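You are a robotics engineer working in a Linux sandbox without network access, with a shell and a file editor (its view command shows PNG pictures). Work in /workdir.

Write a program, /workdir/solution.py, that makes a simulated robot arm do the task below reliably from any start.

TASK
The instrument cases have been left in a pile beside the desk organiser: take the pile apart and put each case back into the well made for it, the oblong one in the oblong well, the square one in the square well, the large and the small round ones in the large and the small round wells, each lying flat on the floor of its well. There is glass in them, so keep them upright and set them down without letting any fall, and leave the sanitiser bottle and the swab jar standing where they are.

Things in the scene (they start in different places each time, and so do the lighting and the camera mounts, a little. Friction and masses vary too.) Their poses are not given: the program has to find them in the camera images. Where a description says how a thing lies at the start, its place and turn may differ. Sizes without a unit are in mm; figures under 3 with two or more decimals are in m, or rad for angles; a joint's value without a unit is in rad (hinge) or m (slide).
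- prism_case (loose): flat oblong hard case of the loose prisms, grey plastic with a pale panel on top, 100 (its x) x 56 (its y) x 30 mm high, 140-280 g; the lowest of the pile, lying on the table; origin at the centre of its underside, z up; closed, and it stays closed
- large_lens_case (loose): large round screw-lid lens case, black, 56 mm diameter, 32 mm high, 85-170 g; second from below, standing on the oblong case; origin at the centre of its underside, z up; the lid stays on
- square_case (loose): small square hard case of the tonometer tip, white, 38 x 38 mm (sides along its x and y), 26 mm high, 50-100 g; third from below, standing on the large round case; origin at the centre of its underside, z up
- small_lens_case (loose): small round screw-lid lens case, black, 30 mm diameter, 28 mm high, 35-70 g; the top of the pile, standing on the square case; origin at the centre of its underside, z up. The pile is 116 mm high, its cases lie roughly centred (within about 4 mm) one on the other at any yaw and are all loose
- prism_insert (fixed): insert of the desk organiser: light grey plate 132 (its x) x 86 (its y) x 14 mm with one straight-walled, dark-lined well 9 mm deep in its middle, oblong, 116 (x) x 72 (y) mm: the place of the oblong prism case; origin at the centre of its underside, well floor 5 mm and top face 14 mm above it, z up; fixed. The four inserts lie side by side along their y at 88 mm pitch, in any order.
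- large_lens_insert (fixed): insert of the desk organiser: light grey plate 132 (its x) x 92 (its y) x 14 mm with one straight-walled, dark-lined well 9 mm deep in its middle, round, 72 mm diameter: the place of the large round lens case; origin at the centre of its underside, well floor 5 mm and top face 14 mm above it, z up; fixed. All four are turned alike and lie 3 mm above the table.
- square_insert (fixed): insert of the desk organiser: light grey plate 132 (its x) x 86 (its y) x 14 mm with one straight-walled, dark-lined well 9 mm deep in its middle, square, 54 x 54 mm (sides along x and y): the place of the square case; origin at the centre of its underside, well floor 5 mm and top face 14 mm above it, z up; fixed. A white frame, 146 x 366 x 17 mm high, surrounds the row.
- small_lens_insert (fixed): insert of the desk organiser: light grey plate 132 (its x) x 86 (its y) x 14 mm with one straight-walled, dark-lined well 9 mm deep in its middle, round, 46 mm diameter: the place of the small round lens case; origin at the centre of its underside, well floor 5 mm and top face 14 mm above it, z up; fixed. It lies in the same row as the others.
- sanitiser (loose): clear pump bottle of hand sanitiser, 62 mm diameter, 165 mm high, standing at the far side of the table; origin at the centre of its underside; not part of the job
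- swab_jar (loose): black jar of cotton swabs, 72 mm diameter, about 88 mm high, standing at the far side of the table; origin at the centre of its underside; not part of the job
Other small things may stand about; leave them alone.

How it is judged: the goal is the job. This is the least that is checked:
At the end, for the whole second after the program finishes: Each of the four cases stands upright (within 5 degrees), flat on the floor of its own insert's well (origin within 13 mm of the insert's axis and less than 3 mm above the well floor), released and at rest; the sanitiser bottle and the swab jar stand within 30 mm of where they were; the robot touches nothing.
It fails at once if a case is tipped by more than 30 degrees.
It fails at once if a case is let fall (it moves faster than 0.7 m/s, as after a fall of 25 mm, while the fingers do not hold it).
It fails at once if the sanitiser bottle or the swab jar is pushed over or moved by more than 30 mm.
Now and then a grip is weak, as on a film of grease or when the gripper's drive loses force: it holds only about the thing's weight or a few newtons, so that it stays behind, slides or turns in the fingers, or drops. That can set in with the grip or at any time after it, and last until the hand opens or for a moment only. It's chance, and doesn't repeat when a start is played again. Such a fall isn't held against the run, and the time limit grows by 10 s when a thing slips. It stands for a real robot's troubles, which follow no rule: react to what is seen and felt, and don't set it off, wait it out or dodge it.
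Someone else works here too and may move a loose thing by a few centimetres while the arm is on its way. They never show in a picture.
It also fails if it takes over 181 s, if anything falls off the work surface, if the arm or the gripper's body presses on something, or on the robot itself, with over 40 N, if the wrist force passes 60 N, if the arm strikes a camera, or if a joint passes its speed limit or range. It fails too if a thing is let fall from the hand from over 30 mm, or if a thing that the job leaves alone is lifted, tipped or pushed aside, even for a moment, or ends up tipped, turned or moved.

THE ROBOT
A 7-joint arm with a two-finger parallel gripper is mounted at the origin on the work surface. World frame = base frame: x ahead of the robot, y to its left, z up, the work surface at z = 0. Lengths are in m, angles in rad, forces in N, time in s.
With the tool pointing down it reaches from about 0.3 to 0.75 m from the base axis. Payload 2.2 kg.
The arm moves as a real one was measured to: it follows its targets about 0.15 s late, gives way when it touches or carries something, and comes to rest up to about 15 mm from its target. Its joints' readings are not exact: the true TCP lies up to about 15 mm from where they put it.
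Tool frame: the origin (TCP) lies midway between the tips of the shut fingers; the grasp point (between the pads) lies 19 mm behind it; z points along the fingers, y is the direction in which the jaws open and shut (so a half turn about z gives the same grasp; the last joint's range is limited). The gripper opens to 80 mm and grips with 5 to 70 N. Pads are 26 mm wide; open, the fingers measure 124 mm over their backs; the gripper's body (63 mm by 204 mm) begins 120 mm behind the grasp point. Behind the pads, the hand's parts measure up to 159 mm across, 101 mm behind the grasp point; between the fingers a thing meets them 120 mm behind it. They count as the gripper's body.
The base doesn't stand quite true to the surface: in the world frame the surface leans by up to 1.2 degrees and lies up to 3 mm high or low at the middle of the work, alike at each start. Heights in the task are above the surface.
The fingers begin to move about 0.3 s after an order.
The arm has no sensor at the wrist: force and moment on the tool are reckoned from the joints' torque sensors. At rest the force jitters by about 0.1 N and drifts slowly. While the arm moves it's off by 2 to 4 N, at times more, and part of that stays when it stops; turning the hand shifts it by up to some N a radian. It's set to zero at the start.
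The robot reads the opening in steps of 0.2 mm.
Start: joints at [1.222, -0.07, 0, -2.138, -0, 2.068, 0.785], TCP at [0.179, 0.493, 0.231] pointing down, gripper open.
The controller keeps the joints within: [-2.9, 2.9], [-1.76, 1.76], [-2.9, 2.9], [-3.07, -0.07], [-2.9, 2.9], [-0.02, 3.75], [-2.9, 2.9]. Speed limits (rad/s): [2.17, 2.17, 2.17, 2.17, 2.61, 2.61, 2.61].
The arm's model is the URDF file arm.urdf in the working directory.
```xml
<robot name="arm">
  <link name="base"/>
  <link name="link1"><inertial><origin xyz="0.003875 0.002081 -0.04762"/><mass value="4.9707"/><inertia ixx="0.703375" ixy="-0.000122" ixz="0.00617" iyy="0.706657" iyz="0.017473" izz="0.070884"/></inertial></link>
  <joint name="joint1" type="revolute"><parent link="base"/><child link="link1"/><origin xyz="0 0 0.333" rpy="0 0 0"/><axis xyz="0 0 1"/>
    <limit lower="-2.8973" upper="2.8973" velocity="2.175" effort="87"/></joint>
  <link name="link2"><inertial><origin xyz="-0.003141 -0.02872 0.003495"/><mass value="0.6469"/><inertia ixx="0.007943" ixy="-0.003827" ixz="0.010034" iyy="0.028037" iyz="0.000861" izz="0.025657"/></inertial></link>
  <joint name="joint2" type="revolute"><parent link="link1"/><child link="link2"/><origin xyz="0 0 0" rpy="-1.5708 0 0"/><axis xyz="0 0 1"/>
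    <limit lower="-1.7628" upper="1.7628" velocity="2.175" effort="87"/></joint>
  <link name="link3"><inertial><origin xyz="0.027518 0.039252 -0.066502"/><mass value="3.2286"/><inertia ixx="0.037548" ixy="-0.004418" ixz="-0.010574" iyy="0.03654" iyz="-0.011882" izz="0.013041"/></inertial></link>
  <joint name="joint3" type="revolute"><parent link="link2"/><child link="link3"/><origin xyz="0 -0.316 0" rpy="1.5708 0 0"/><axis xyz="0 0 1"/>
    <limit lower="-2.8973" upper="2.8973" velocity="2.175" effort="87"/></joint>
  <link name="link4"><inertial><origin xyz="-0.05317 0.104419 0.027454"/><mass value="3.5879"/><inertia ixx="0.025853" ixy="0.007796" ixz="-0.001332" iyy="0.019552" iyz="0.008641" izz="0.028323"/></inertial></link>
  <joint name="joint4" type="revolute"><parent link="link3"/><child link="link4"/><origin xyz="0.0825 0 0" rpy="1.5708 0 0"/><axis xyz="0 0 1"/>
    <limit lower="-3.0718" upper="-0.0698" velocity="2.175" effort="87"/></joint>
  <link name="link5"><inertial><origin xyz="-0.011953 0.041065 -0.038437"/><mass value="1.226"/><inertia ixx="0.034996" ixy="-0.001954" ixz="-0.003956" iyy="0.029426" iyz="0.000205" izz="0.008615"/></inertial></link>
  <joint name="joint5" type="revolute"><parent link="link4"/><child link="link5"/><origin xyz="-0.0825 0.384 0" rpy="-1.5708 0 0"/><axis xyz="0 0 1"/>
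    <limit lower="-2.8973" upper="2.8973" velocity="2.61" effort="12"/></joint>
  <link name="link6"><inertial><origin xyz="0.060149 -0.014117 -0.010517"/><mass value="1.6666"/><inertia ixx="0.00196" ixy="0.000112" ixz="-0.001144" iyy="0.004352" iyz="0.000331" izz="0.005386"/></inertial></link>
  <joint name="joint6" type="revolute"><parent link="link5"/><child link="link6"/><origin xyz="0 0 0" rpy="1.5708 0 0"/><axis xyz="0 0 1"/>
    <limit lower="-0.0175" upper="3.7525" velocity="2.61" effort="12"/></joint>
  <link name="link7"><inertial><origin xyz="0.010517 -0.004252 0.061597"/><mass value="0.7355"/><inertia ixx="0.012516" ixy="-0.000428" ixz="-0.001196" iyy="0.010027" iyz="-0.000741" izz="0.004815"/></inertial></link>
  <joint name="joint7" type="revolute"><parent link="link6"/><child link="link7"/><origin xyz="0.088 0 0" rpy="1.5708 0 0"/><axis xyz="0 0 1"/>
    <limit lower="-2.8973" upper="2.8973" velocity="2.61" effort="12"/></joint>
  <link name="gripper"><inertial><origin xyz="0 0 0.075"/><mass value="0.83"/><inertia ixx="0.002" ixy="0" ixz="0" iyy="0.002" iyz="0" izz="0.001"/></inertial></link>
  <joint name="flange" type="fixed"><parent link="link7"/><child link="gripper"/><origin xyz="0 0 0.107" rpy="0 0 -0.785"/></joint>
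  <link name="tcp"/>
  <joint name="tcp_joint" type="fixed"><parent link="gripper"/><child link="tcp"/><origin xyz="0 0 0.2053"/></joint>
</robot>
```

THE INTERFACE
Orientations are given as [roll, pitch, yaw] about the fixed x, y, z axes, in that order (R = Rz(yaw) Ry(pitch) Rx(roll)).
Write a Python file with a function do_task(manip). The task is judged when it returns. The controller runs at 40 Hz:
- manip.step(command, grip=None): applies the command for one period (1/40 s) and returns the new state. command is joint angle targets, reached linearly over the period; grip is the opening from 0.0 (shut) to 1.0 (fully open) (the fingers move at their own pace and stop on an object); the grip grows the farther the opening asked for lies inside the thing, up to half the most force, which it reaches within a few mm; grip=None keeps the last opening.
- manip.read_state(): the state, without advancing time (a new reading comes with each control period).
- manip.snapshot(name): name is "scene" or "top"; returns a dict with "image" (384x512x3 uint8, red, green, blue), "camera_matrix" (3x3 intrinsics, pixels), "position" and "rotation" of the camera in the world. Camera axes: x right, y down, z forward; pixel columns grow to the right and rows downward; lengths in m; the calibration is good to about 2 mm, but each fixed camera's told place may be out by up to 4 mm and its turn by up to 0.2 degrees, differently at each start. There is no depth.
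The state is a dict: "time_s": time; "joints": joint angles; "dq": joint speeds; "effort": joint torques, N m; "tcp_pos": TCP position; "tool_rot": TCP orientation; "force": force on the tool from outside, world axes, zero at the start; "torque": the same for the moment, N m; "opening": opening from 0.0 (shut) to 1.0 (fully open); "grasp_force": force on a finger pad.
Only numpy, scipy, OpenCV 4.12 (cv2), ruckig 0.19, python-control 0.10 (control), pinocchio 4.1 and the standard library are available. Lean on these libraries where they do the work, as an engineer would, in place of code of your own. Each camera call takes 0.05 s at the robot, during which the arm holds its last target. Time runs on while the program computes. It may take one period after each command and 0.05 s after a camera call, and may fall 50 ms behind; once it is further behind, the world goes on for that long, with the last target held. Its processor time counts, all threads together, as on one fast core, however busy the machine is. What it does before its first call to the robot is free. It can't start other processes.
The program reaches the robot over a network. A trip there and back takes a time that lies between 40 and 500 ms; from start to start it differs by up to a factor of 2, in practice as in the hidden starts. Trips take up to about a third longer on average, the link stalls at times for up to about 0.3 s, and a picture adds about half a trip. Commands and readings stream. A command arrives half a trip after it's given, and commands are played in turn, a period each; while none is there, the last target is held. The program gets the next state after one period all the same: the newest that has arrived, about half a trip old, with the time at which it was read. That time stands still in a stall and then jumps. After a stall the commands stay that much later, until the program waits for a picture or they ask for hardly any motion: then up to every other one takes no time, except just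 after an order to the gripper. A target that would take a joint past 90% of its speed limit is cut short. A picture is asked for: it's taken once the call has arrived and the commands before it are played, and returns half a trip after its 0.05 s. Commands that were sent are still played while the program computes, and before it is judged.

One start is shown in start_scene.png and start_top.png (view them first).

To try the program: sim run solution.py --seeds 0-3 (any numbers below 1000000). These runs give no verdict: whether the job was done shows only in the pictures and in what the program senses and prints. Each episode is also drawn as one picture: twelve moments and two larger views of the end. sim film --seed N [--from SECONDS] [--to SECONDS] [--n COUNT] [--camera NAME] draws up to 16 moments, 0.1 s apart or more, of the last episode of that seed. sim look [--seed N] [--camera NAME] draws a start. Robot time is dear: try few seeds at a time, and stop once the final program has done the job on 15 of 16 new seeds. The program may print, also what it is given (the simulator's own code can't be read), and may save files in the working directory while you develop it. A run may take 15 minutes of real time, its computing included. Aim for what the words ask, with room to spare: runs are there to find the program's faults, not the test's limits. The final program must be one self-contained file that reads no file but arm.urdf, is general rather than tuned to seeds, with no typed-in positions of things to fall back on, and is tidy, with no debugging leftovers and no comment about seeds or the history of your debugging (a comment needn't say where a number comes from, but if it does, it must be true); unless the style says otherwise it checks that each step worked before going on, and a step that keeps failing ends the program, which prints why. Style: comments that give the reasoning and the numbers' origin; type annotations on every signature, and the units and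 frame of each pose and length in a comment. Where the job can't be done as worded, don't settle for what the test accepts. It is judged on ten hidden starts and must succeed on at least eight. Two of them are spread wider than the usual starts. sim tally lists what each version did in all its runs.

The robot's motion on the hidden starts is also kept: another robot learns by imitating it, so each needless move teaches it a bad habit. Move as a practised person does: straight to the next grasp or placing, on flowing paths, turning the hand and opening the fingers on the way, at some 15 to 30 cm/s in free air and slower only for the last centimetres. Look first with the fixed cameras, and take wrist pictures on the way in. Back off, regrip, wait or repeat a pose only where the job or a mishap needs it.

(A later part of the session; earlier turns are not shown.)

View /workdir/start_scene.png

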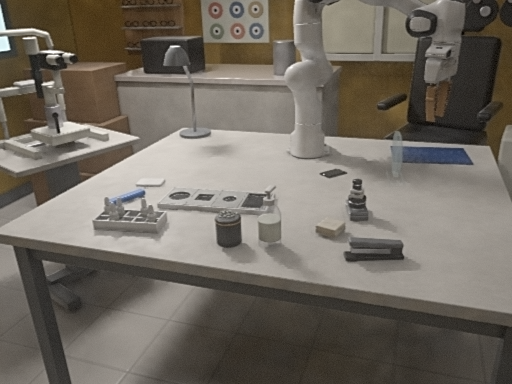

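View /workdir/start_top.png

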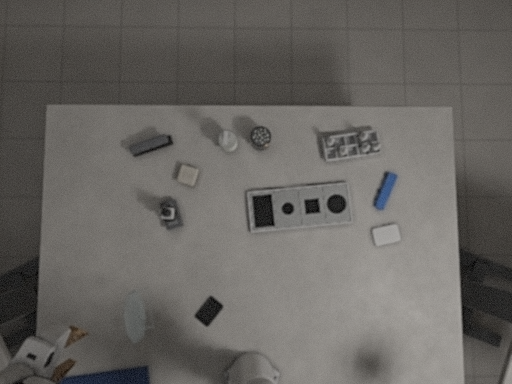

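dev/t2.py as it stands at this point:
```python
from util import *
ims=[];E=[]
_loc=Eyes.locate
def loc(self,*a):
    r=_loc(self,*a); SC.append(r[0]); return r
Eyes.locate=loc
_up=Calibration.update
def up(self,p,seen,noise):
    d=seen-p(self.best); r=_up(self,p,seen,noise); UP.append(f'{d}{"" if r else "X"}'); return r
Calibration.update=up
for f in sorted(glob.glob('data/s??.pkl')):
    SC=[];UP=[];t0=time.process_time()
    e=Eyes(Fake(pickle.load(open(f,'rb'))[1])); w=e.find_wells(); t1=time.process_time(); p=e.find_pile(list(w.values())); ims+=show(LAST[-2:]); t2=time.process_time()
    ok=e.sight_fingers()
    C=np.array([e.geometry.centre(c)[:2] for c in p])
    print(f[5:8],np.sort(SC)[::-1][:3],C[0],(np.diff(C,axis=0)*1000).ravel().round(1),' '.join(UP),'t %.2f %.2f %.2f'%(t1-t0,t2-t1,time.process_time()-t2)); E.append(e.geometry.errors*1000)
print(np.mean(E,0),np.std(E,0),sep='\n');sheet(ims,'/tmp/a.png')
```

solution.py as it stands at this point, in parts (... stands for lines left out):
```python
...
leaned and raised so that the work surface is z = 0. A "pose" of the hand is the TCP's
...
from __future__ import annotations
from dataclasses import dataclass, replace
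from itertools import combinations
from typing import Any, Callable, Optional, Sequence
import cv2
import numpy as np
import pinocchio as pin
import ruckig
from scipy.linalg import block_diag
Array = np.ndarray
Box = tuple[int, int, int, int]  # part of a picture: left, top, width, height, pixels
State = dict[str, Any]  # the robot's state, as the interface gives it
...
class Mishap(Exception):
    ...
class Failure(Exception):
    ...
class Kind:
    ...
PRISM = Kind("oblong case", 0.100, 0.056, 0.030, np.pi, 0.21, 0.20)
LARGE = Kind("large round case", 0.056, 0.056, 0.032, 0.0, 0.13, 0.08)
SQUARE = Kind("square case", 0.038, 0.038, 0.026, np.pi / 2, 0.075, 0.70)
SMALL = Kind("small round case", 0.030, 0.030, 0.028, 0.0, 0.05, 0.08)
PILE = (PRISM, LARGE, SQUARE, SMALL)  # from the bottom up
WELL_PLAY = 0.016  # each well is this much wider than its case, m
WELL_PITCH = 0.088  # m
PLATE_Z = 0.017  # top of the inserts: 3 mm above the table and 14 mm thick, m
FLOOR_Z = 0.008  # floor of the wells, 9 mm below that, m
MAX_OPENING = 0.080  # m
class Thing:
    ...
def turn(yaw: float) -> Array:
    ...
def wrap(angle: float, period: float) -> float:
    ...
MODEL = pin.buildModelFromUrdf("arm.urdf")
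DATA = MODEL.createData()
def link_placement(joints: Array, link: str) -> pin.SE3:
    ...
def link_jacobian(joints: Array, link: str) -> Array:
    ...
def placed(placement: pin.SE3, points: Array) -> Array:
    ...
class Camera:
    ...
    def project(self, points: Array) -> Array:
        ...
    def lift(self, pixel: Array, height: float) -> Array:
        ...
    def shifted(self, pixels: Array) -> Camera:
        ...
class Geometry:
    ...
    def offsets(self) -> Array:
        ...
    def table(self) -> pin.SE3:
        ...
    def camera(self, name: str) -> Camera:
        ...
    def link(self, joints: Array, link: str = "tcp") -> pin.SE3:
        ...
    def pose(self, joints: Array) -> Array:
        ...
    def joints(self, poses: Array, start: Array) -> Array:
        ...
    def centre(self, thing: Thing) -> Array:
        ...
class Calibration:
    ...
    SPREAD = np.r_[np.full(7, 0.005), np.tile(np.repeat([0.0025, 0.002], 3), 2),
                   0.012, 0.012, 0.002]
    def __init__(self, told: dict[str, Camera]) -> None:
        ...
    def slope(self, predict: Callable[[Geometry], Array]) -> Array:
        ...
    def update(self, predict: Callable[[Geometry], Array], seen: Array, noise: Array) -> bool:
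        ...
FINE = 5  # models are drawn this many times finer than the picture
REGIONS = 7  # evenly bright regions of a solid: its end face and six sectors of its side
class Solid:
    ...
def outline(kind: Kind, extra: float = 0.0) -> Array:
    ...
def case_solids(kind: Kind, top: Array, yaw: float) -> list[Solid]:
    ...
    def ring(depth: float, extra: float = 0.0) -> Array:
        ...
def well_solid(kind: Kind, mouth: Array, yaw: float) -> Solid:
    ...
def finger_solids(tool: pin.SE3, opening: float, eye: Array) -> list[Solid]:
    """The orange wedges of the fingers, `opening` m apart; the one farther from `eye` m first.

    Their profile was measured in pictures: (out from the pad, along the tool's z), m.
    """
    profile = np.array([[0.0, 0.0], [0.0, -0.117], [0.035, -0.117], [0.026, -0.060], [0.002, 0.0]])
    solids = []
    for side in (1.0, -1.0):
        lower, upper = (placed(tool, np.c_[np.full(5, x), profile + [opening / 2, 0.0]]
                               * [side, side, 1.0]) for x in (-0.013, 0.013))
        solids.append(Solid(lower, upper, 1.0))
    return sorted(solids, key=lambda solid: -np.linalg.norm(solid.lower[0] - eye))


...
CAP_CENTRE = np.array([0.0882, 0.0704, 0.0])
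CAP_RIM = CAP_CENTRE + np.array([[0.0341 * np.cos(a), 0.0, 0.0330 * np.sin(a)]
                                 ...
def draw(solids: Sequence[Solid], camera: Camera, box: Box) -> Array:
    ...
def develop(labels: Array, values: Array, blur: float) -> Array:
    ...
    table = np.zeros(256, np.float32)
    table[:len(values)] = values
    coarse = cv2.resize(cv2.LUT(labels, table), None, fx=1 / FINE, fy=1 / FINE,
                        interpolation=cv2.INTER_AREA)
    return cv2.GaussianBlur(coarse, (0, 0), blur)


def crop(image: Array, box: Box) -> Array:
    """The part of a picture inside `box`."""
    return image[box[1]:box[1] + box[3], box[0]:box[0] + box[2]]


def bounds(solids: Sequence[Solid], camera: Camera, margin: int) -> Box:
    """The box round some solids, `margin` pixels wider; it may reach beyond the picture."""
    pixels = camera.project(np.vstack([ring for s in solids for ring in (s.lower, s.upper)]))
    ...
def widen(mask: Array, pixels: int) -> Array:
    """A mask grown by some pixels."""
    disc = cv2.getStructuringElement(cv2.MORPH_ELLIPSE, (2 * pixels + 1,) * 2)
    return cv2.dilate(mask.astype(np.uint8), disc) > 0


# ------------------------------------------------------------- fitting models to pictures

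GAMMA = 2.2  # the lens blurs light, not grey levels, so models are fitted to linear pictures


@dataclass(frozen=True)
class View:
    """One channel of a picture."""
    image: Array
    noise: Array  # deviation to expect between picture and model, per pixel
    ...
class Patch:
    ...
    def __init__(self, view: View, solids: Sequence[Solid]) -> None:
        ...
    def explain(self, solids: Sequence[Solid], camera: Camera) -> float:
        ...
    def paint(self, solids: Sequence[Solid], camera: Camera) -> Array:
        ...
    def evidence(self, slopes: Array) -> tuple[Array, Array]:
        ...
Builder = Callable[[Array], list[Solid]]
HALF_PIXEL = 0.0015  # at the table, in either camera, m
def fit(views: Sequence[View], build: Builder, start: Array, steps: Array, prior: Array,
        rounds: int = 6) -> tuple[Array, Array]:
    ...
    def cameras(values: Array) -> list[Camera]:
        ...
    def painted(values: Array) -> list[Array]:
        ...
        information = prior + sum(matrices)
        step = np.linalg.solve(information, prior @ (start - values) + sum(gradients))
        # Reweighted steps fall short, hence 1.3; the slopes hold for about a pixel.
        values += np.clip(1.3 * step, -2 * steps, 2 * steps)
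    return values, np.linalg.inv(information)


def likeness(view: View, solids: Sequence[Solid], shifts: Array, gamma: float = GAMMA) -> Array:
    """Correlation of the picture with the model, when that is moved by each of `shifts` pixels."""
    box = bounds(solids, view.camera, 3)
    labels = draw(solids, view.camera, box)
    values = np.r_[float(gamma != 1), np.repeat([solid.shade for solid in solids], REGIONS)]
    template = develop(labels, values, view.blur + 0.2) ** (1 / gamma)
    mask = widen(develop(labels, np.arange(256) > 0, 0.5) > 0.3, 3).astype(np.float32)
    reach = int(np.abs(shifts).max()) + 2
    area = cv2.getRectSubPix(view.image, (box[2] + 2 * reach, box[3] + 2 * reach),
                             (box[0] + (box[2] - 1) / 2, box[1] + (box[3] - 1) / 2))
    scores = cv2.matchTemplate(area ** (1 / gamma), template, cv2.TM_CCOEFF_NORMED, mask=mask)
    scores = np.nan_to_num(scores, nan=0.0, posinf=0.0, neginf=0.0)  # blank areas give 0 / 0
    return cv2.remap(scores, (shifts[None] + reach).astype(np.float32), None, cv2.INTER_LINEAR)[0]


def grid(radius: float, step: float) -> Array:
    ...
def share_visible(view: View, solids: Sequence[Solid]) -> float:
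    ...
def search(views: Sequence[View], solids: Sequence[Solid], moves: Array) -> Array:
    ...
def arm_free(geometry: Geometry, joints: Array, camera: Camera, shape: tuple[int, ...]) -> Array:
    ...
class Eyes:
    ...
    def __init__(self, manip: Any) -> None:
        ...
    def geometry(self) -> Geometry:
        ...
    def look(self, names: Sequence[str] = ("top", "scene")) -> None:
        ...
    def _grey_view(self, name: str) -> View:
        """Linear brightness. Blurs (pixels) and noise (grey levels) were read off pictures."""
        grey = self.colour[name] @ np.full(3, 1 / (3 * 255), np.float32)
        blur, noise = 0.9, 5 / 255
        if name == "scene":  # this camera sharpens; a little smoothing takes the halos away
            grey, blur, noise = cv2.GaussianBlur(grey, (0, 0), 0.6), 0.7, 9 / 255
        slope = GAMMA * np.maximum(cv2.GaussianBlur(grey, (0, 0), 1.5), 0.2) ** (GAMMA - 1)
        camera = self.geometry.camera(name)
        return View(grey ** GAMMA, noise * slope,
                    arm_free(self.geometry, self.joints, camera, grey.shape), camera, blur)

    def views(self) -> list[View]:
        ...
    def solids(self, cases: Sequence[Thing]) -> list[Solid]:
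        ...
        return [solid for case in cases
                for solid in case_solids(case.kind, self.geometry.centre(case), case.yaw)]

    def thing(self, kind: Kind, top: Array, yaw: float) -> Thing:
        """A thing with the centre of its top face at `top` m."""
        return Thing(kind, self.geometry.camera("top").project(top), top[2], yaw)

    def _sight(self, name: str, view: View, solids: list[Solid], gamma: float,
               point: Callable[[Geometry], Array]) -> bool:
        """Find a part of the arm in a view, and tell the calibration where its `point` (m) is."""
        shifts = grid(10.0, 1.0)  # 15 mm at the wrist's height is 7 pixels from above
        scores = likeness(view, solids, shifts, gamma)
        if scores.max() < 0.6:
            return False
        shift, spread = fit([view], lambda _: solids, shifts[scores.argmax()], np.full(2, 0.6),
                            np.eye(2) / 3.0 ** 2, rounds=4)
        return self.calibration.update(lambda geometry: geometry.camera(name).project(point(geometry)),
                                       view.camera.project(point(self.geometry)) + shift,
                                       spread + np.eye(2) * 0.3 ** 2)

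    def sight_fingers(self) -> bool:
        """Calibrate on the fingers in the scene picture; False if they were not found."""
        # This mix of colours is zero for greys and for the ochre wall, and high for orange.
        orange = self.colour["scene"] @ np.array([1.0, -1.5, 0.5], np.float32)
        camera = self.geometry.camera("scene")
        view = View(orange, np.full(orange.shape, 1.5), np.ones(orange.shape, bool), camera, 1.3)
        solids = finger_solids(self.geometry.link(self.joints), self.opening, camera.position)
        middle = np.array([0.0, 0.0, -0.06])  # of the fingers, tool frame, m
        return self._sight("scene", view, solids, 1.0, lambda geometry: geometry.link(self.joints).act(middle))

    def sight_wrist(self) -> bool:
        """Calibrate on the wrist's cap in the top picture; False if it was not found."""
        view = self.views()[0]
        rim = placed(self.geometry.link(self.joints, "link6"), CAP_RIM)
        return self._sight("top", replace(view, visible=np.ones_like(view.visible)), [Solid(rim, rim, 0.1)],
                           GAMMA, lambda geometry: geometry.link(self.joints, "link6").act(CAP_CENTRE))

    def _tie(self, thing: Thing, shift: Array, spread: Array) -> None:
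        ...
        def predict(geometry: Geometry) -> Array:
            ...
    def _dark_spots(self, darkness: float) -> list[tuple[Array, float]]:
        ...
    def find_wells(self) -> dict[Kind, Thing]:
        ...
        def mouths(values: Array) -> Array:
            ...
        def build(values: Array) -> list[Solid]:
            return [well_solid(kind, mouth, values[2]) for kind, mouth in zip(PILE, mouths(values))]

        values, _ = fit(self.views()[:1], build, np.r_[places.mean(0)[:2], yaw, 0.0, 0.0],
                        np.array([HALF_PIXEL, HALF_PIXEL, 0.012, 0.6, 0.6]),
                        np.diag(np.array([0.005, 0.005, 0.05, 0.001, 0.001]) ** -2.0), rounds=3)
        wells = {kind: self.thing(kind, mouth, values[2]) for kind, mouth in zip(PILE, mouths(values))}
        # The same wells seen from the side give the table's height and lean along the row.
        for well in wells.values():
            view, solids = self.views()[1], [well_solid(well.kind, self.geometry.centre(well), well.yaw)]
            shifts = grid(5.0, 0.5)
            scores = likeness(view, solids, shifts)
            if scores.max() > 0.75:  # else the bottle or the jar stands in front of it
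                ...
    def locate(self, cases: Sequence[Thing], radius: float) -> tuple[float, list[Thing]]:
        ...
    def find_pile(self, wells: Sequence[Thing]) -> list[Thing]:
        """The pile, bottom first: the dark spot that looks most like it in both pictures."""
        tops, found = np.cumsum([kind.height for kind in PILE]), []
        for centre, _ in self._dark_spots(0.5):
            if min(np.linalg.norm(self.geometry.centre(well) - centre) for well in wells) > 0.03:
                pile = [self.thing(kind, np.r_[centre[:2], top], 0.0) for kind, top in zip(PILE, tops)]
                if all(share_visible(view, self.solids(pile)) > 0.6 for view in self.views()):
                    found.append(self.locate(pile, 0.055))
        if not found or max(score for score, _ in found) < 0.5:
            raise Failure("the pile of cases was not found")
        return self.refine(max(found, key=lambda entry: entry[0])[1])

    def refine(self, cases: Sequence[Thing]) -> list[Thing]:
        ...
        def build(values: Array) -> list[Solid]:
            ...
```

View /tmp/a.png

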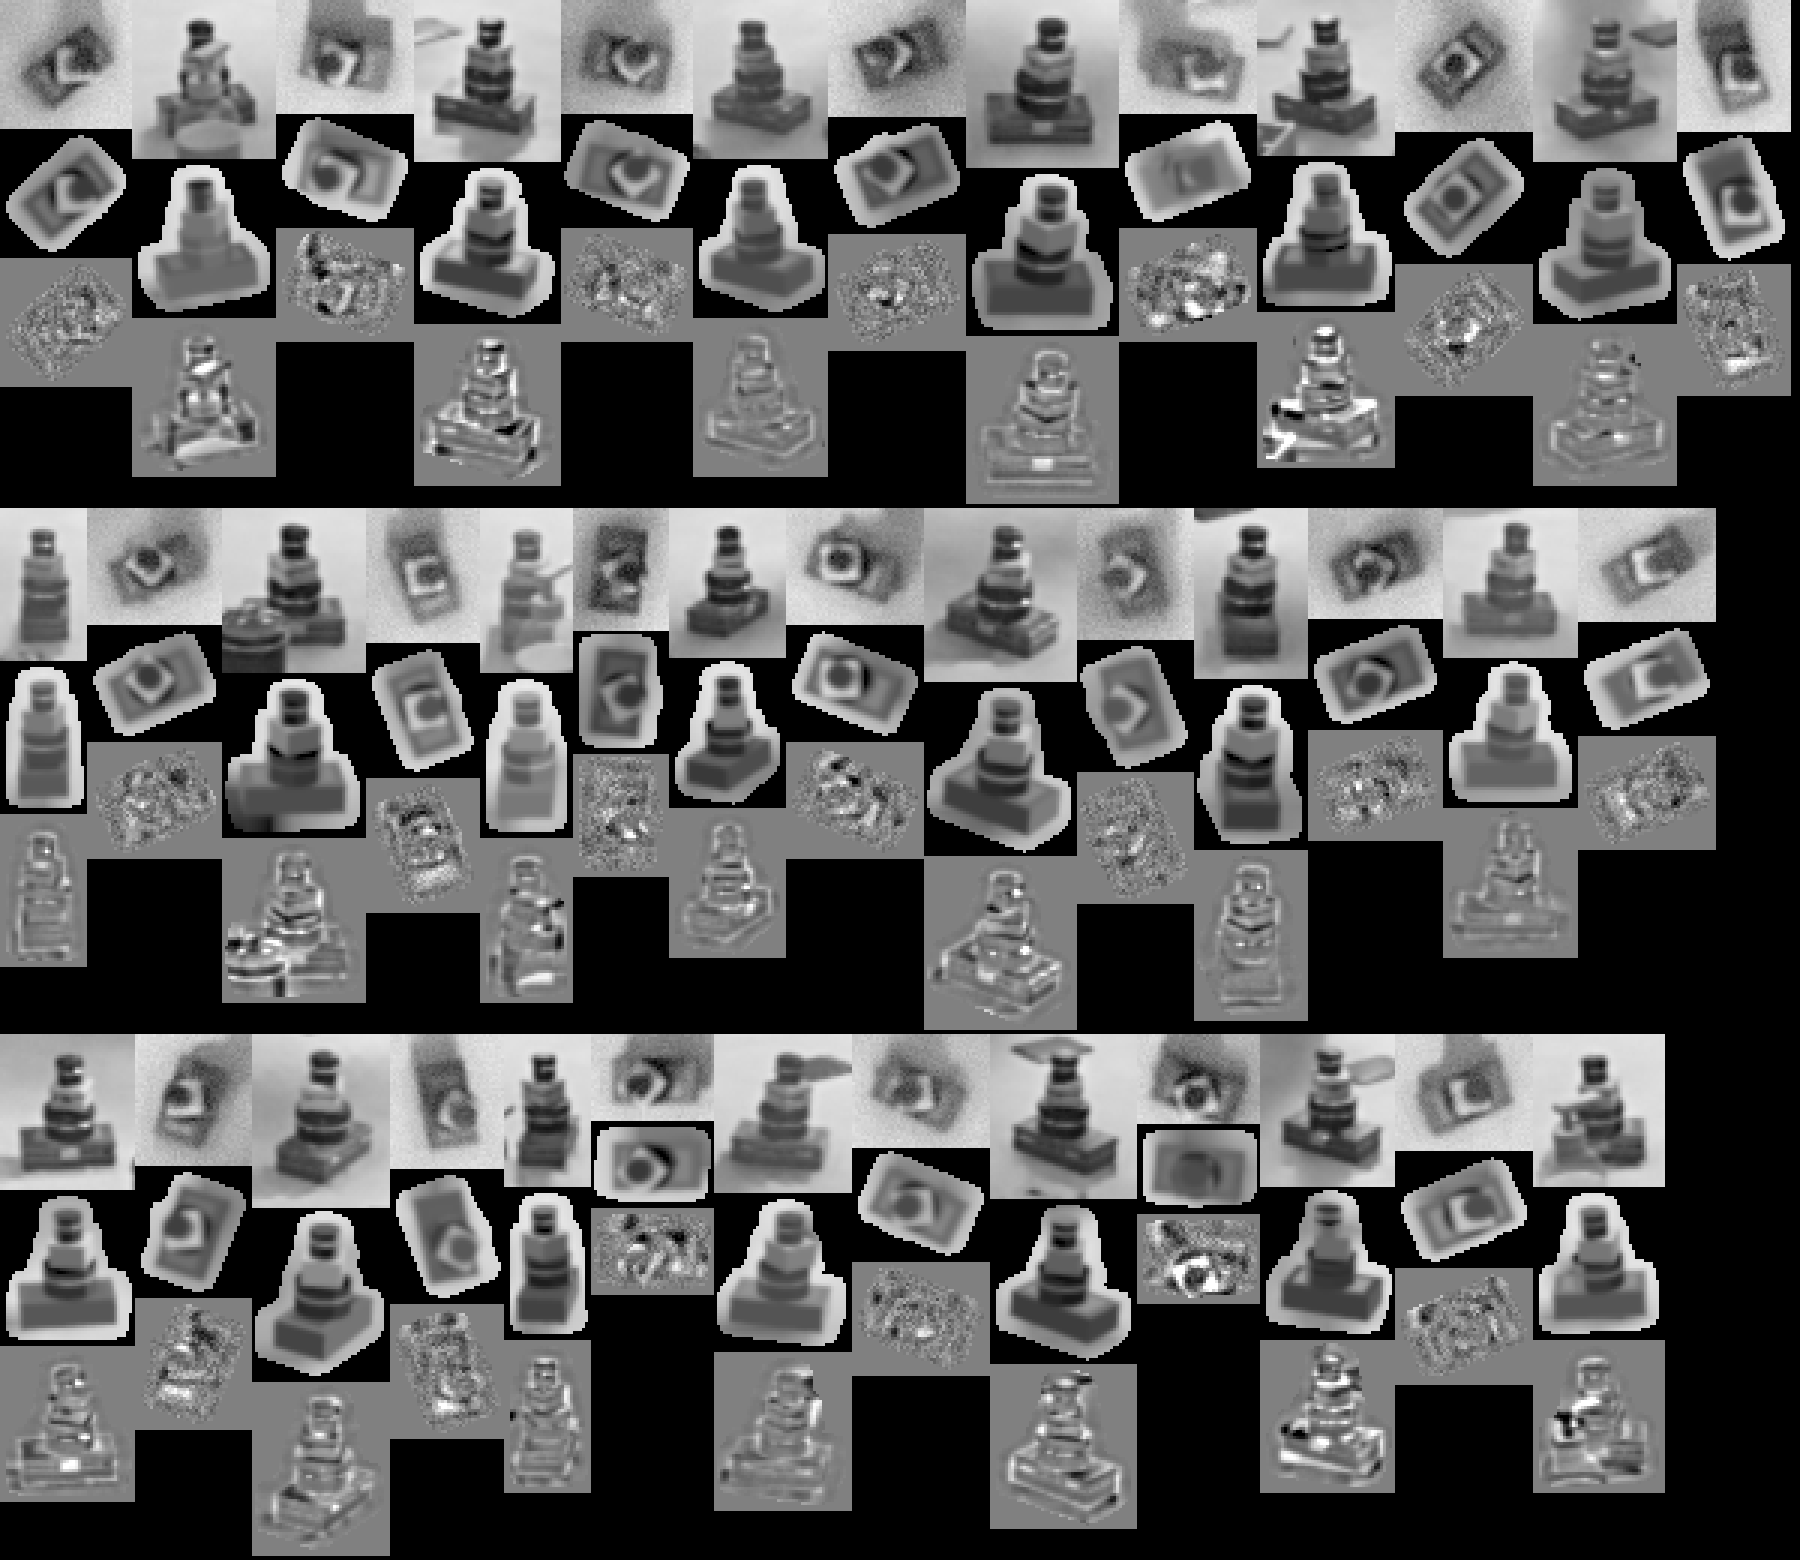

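```bash
cd /workdir; python - <<'E'
s=open('solution.py').read()
a=s.index('def likeness'); b=s.index('def grid')
s=s[:a]+'''def edges(image: Array, faint: float) -> Array:
    """Edge directions of a picture, of about unit length unless the slope is below `faint`."""
    smooth = cv2.GaussianBlur(image, (0, 0), 0.7)
    slope = np.dstack([cv2.Sobel(smooth, -1, 1, 0, scale=1 / 8), cv2.Sobel(smooth, -1, 0, 1, scale=1 / 8)])
    return slope / np.sqrt((slope ** 2).sum(2, keepdims=True) + np.float32(faint) ** 2)


def likeness(view: View, solids: Sequence[Solid], shifts: Array) -> Array:
    """How well the model's edges agree with the picture's (1 at best) at each of `shifts` pixels.

    Edges are compared, not brightness, because a hard shadow is as dark as a case.
    """
    box = bounds(solids, view.camera, 3)
    values = np.r_[1.0, np.repeat([solid.shade for solid in solids], REGIONS)]
    model = edges(develop(draw(solids, view.camera, box), values, view.blur) ** (1 / GAMMA), 0.05)
    reach = int(np.abs(shifts).max()) + 2
    area = cv2.getRectSubPix(view.edges, (box[2] + 2 * reach, box[3] + 2 * reach),
                             (box[0] + (box[2] - 1) / 2, box[1] + (box[3] - 1) / 2))
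    scores = cv2.matchTemplate(area, model, cv2.TM_CCORR) / (model ** 2).sum()
    return cv2.remap(scores, (shifts[None] + reach).astype(np.float32), None, cv2.INTER_LINEAR)[0]


'''+s[b:]
s=s.replace('''    area = cv2.getRectSubPix(view.edges, (box[2] + 2 * reach, box[3] + 2 * reach),
                             (box[0] + (box[2] - 1) / 2, box[1] + (box[3] - 1) / 2))
''','''    area = cv2.warpAffine(view.edges, np.array([[1.0, 0.0, reach - box[0]], [0.0, 1.0, reach - box[1]]]),
                          (box[2] + 2 * reach, box[3] + 2 * reach), flags=cv2.INTER_NEAREST)
''')
s=s.replace("    image: Array\n    noise","    image: Array\n    edges: Array  # see edges()\n    noise")
s=s.replace('''        return View(grey ** GAMMA, noise * slope,
                    arm_free(self.geometry, self.joints, camera, grey.shape), camera, blur)''','''        visible = arm_free(self.geometry, self.joints, camera, grey.shape)
        return View(grey ** GAMMA, edges(grey, 0.02), noise * slope, visible, camera, blur)''')
s=s.replace("View(orange, np.full","View(orange, edges(orange, 1.0), np.full")
s=s.replace("solids: list[Solid], gamma: float,\n","solids: list[Solid],\n").replace("shifts, gamma)","shifts)").replace('view, solids, 1.0, lambda','view, solids, lambda').replace("GAMMA, lambda geometry","lambda geometry")
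s=s.replace("solids.append(Solid(lower, upper, 1.0))","solids.append(Solid(lower, upper, 2.0))")
s=s.replace("        if scores.max() < 0.6:","        SC2.append(round(float(scores.max()),2))\n        if scores.max() < 0.4:").replace("            if scores.max() > 0.75:","            SC2.append(round(float(scores.max()),2))\n            if scores.max() > 0.6:").replace("found) < 0.5:","found) < 0.3:")
s+="\nSC2=[]\n"
open('solution.py','w').write(s)
E
sed -i "s/' '.join(UP),/' '.join(UP),S.SC2[-5:],/" dev/t2.py; OMP_NUM_THREADS=1 python dev/t2.py
```

View /tmp/a.png

```text
s02 [0.67 0.41 0.37] [ 0.63 -0.2 ] [-1.   0.8 -2.6  0.6  2.9 -1.2] [ 0.96 -1.82] [-0.11  1.27] [-0.02  0.15] [-0.2  -0.04] [0.87 0.93] [-1.09  0.21] [0.88, 1.01, 1.01, 1.04, 1.09] t 0.10 0.40 0.02
s03 [0.75 0.4  0.35] [0.46 0.27] [ 0.5  2.1 -2.2 -0.9  2.5 -0.8] [1.07 1.78] [-0.61  0.48] [-0.53 -0.19] [-0.62  0.04] [-0.25 -0.63] [-1.85  0.45] [0.77, 1.01, 0.92, 0.64, 1.12] t 0.09 0.43 0.02
s04 [0.75 0.39 0.38] [ 0.56 -0.12] [ 1.  -2.3 -0.3 -3.9  4.1  2. ] [ 0.04 -2.17] [-0.1   0.14] [-0.27  0.45] [-0.04  0.34] [-0.63  0.69] [-1.39 -0.25] [0.82, 0.93, 0.91, 0.9, 1.1] t 0.07 0.40 0.02
s05 [0.75 0.37 0.35] [0.67 0.18] [-2.4  3.5 -2.5  2.8  0.1  0.3] [-1.3   1.06] [-0.25  0.63] [ 0.92 -0.22] [-0.46 -0.06] [-0.26 -0.94] [-1.43 -0.12] [0.85, 0.97, 0.76, 0.93, 1.04] t 0.07 0.38 0.02
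s06 [0.71 0.35 0.34] [ 0.66 -0.28] [-1.7  2.3 -5.1  0.1  3.6  3.5] [ 0.29 -0.58] [-0.75  0.75] [-0.11  0.6 ] [-0.34 -0.12] [-0.5   0.16] [-1.92  0.64] [0.91, 0.96, 0.84, 0.94, 1.01] t 0.07 0.48 0.02
s07 [0.85 0.44 0.31] [0.51 0.13] [ 0.5 -0.  -0.6  0.5 -1.5 -3.6] [1.34 1.29] [-0.43 -0.59] [ 0.01 -0.38] [0.28 0.06] [ 0.22 -0.54] [-0.77 -0.65] [0.9, 0.97, 0.68, 0.96, 1.01] t 0.10 0.48 0.02
s08 [0.8  0.41 0.28] [ 0.51 -0.17] [-1.9  1.2 -6.8 -3.4  5.   2.7] [0.47 0.26] [-0.02  0.78] [0.06 0.04] [-0.1  -0.46] [0.08 0.58] [-0.85  0.53] [0.76, 0.96, 0.98, 0.94, 0.99] t 0.09 0.35 0.02
s09 [0.69 0.39 0.35] [0.65 0.11] [-1.7  0.5  2.2  0.8  0.9 -1.4] [1.25 2.39] [-0.78 -0.71] [0.18 0.46] [-0.   -0.87] [-1.24  0.02] [0.95, 0.85, 0.96, 0.33, 1.14] t 0.07 0.38 0.02
s10 [0.77 0.4  0.34] [ 0.63 -0.14] [ 3.7  4.3 -5.6  0.4  1.3 -1.9] [ 1.42 -1.08] [-0.58  0.84] [-0.09  0.06] [-0.17  0.57] [ 0.48 -0.03] [-0.57  0.69] [0.89, 0.94, 0.98, 0.98, 1.1] t 0.07 0.33 0.02
s11 [0.84 0.39 0.37] [ 0.46 -0.21] [-1.2  0.9 -2.5  0.7  5.2  1. ] [-0.6   0.17] [-0.25 -1.03] [-0.29  0.01] [-0.17  0.27] [-0.43  0.41] [-1.68 -0.46] [0.92, 0.99, 0.95, 0.97, 1.12] t 0.07 0.38 0.02
s12 [0.75 0.41 0.34] [0.63 0.21] [ 3.6  1.2 -2.2  2.5  0.7 -5.3] [0.02 2.95] [-0.43 -0.38] [-0.25  0.11] [-0.96 -0.18] [ 0.17 -0.6 ] [-0.35  0.93] [0.93, 0.98, 0.92, 0.82, 1.05] t 0.09 0.43 0.02
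s13 [0.74 0.39 0.35] [0.58 0.25] [-6.  -0.6 -1.3  1.3 -0.9  0.2] [0.38 1.66] [ 0.29 -0.38] [-0.05  0.3 ] [-0.33 -0.36] [-0.54 -0.43] [-0.84  0.59] [0.63, 0.89, 0.93, 0.95, 1.02] t 0.10 0.39 0.02
s14 [0.81 0.37 0.34] [0.5  0.08] [-2.2  0.9 -3.7  1.5 -0.  -0.4] [-0.33  1.96] [-0.51  0.47] [0.05 0.47] [-0.34 -0.12] [-0.41 -0.08] [-0.79 -0.43] [0.6, 0.9, 0.89, 0.93, 1.05] t 0.09 0.32 0.02
s15 [0.8  0.34 0.34] [ 0.63 -0.23] [-3.2  2.6 -1.7  2.5  1.4 -2.7] [ 0.31 -0.28] [-0.47  1.61] [-0.16  0.13] [-0.26 -0.15] [0.38 0.37] [-0.62  0.32] [0.94, 0.86, 0.93, 0.95, 1.04] t 0.09 0.35 0.02
s16 [0.82 0.35 0.33] [0.62 0.23] [ 1.2 -2.  -1.3  0.1  1.4  0. ] [2.08 2.79] [-0.01 -0.23] [0.18 0.71] [0.25 0.6 ] [ 0.74 -0.51] [-0.98  0.47] [0.85, 0.96, 0.97, 0.63, 1.04] t 0.09 0.36 0.02
s17 [0.75 0.46 0.38] [ 0.48 -0.18] [-5.7 -2.8 -3.1 -3.5  1.7  1.6] [-2.36  1.77] [-0.07 -0.3 ] [ 0.02 -0.38] [-0.07 -0.4 ] [-0.29  0.64] [-0.54  0.18] [0.92, 0.94, 0.86, 0.95, 0.98] t 0.09 0.38 0.02
s18 [0.7  0.37 0.36] [0.5  0.17] [-0.6  2.5 -4.7  5.4  2.3 -2.6] [1.19 3.19] [-0.15 -0.18] [-0.56 -0.32] [ 0.03 -0.59] [0.58 0.24] [-0.31  0.89] [0.85, 0.85, 0.81, 0.69, 1.11] t 0.09 0.40 0.02
s19 [0.78 0.32 0.3 ] [0.53 0.22] [ 2.7 -3.4 -3.2 -0.4  2.3 -2.8] [-0.26 -0.1 ] [0.16 0.26] [-0.4  -0.69] [0.1  0.37] [-0.02 -0.52] [-0.75  0.05] [0.68, 0.86, 0.88, 1.04, 1.11] t 0.09 0.36 0.02
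s20 [0.71 0.46 0.38] [0.46 0.15] [-0.9 -2.9 -4.9 -2.2  4.  -2.9] [0.8  2.44] [-0.43 -0.35] [-0.04  0.09] [-0.44 -0.11] [-0.03 -0.25] [-1.36 -0.02] [0.97, 0.83, 0.91, 0.98, 1.05] t 0.09 0.42 0.02
s21 [0.82 0.39 0.36] [ 0.58 -0.2 ] [ 1.8  0.4 -1.3  2.3  4.2 -2.4] [-0.74 -0.37] [-0.31 -0.57] [0.15 0.39] [-0.2  -0.46] [0.32 0.15] [-0.55  0.07] [0.89, 0.91, 1.0, 0.96, 1.06] t 0.09 0.35 0.02
[-0.74  0.11 -0.73 -1.61 -0.25 -1.16  0.   -0.06  0.82 -0.18  0.74  0.03  0.13  0.12  0.39  0.78 -0.82  0.68 -0.72 16.41 -1.38 -0.41]
[0.33 1.17 0.33 0.72 0.11 0.62 0.   0.53 0.81 0.75 0.65 0.38 0.25 0.56 0.86 0.84 0.38 0.87 0.94 2.24 2.27 0.47]
```

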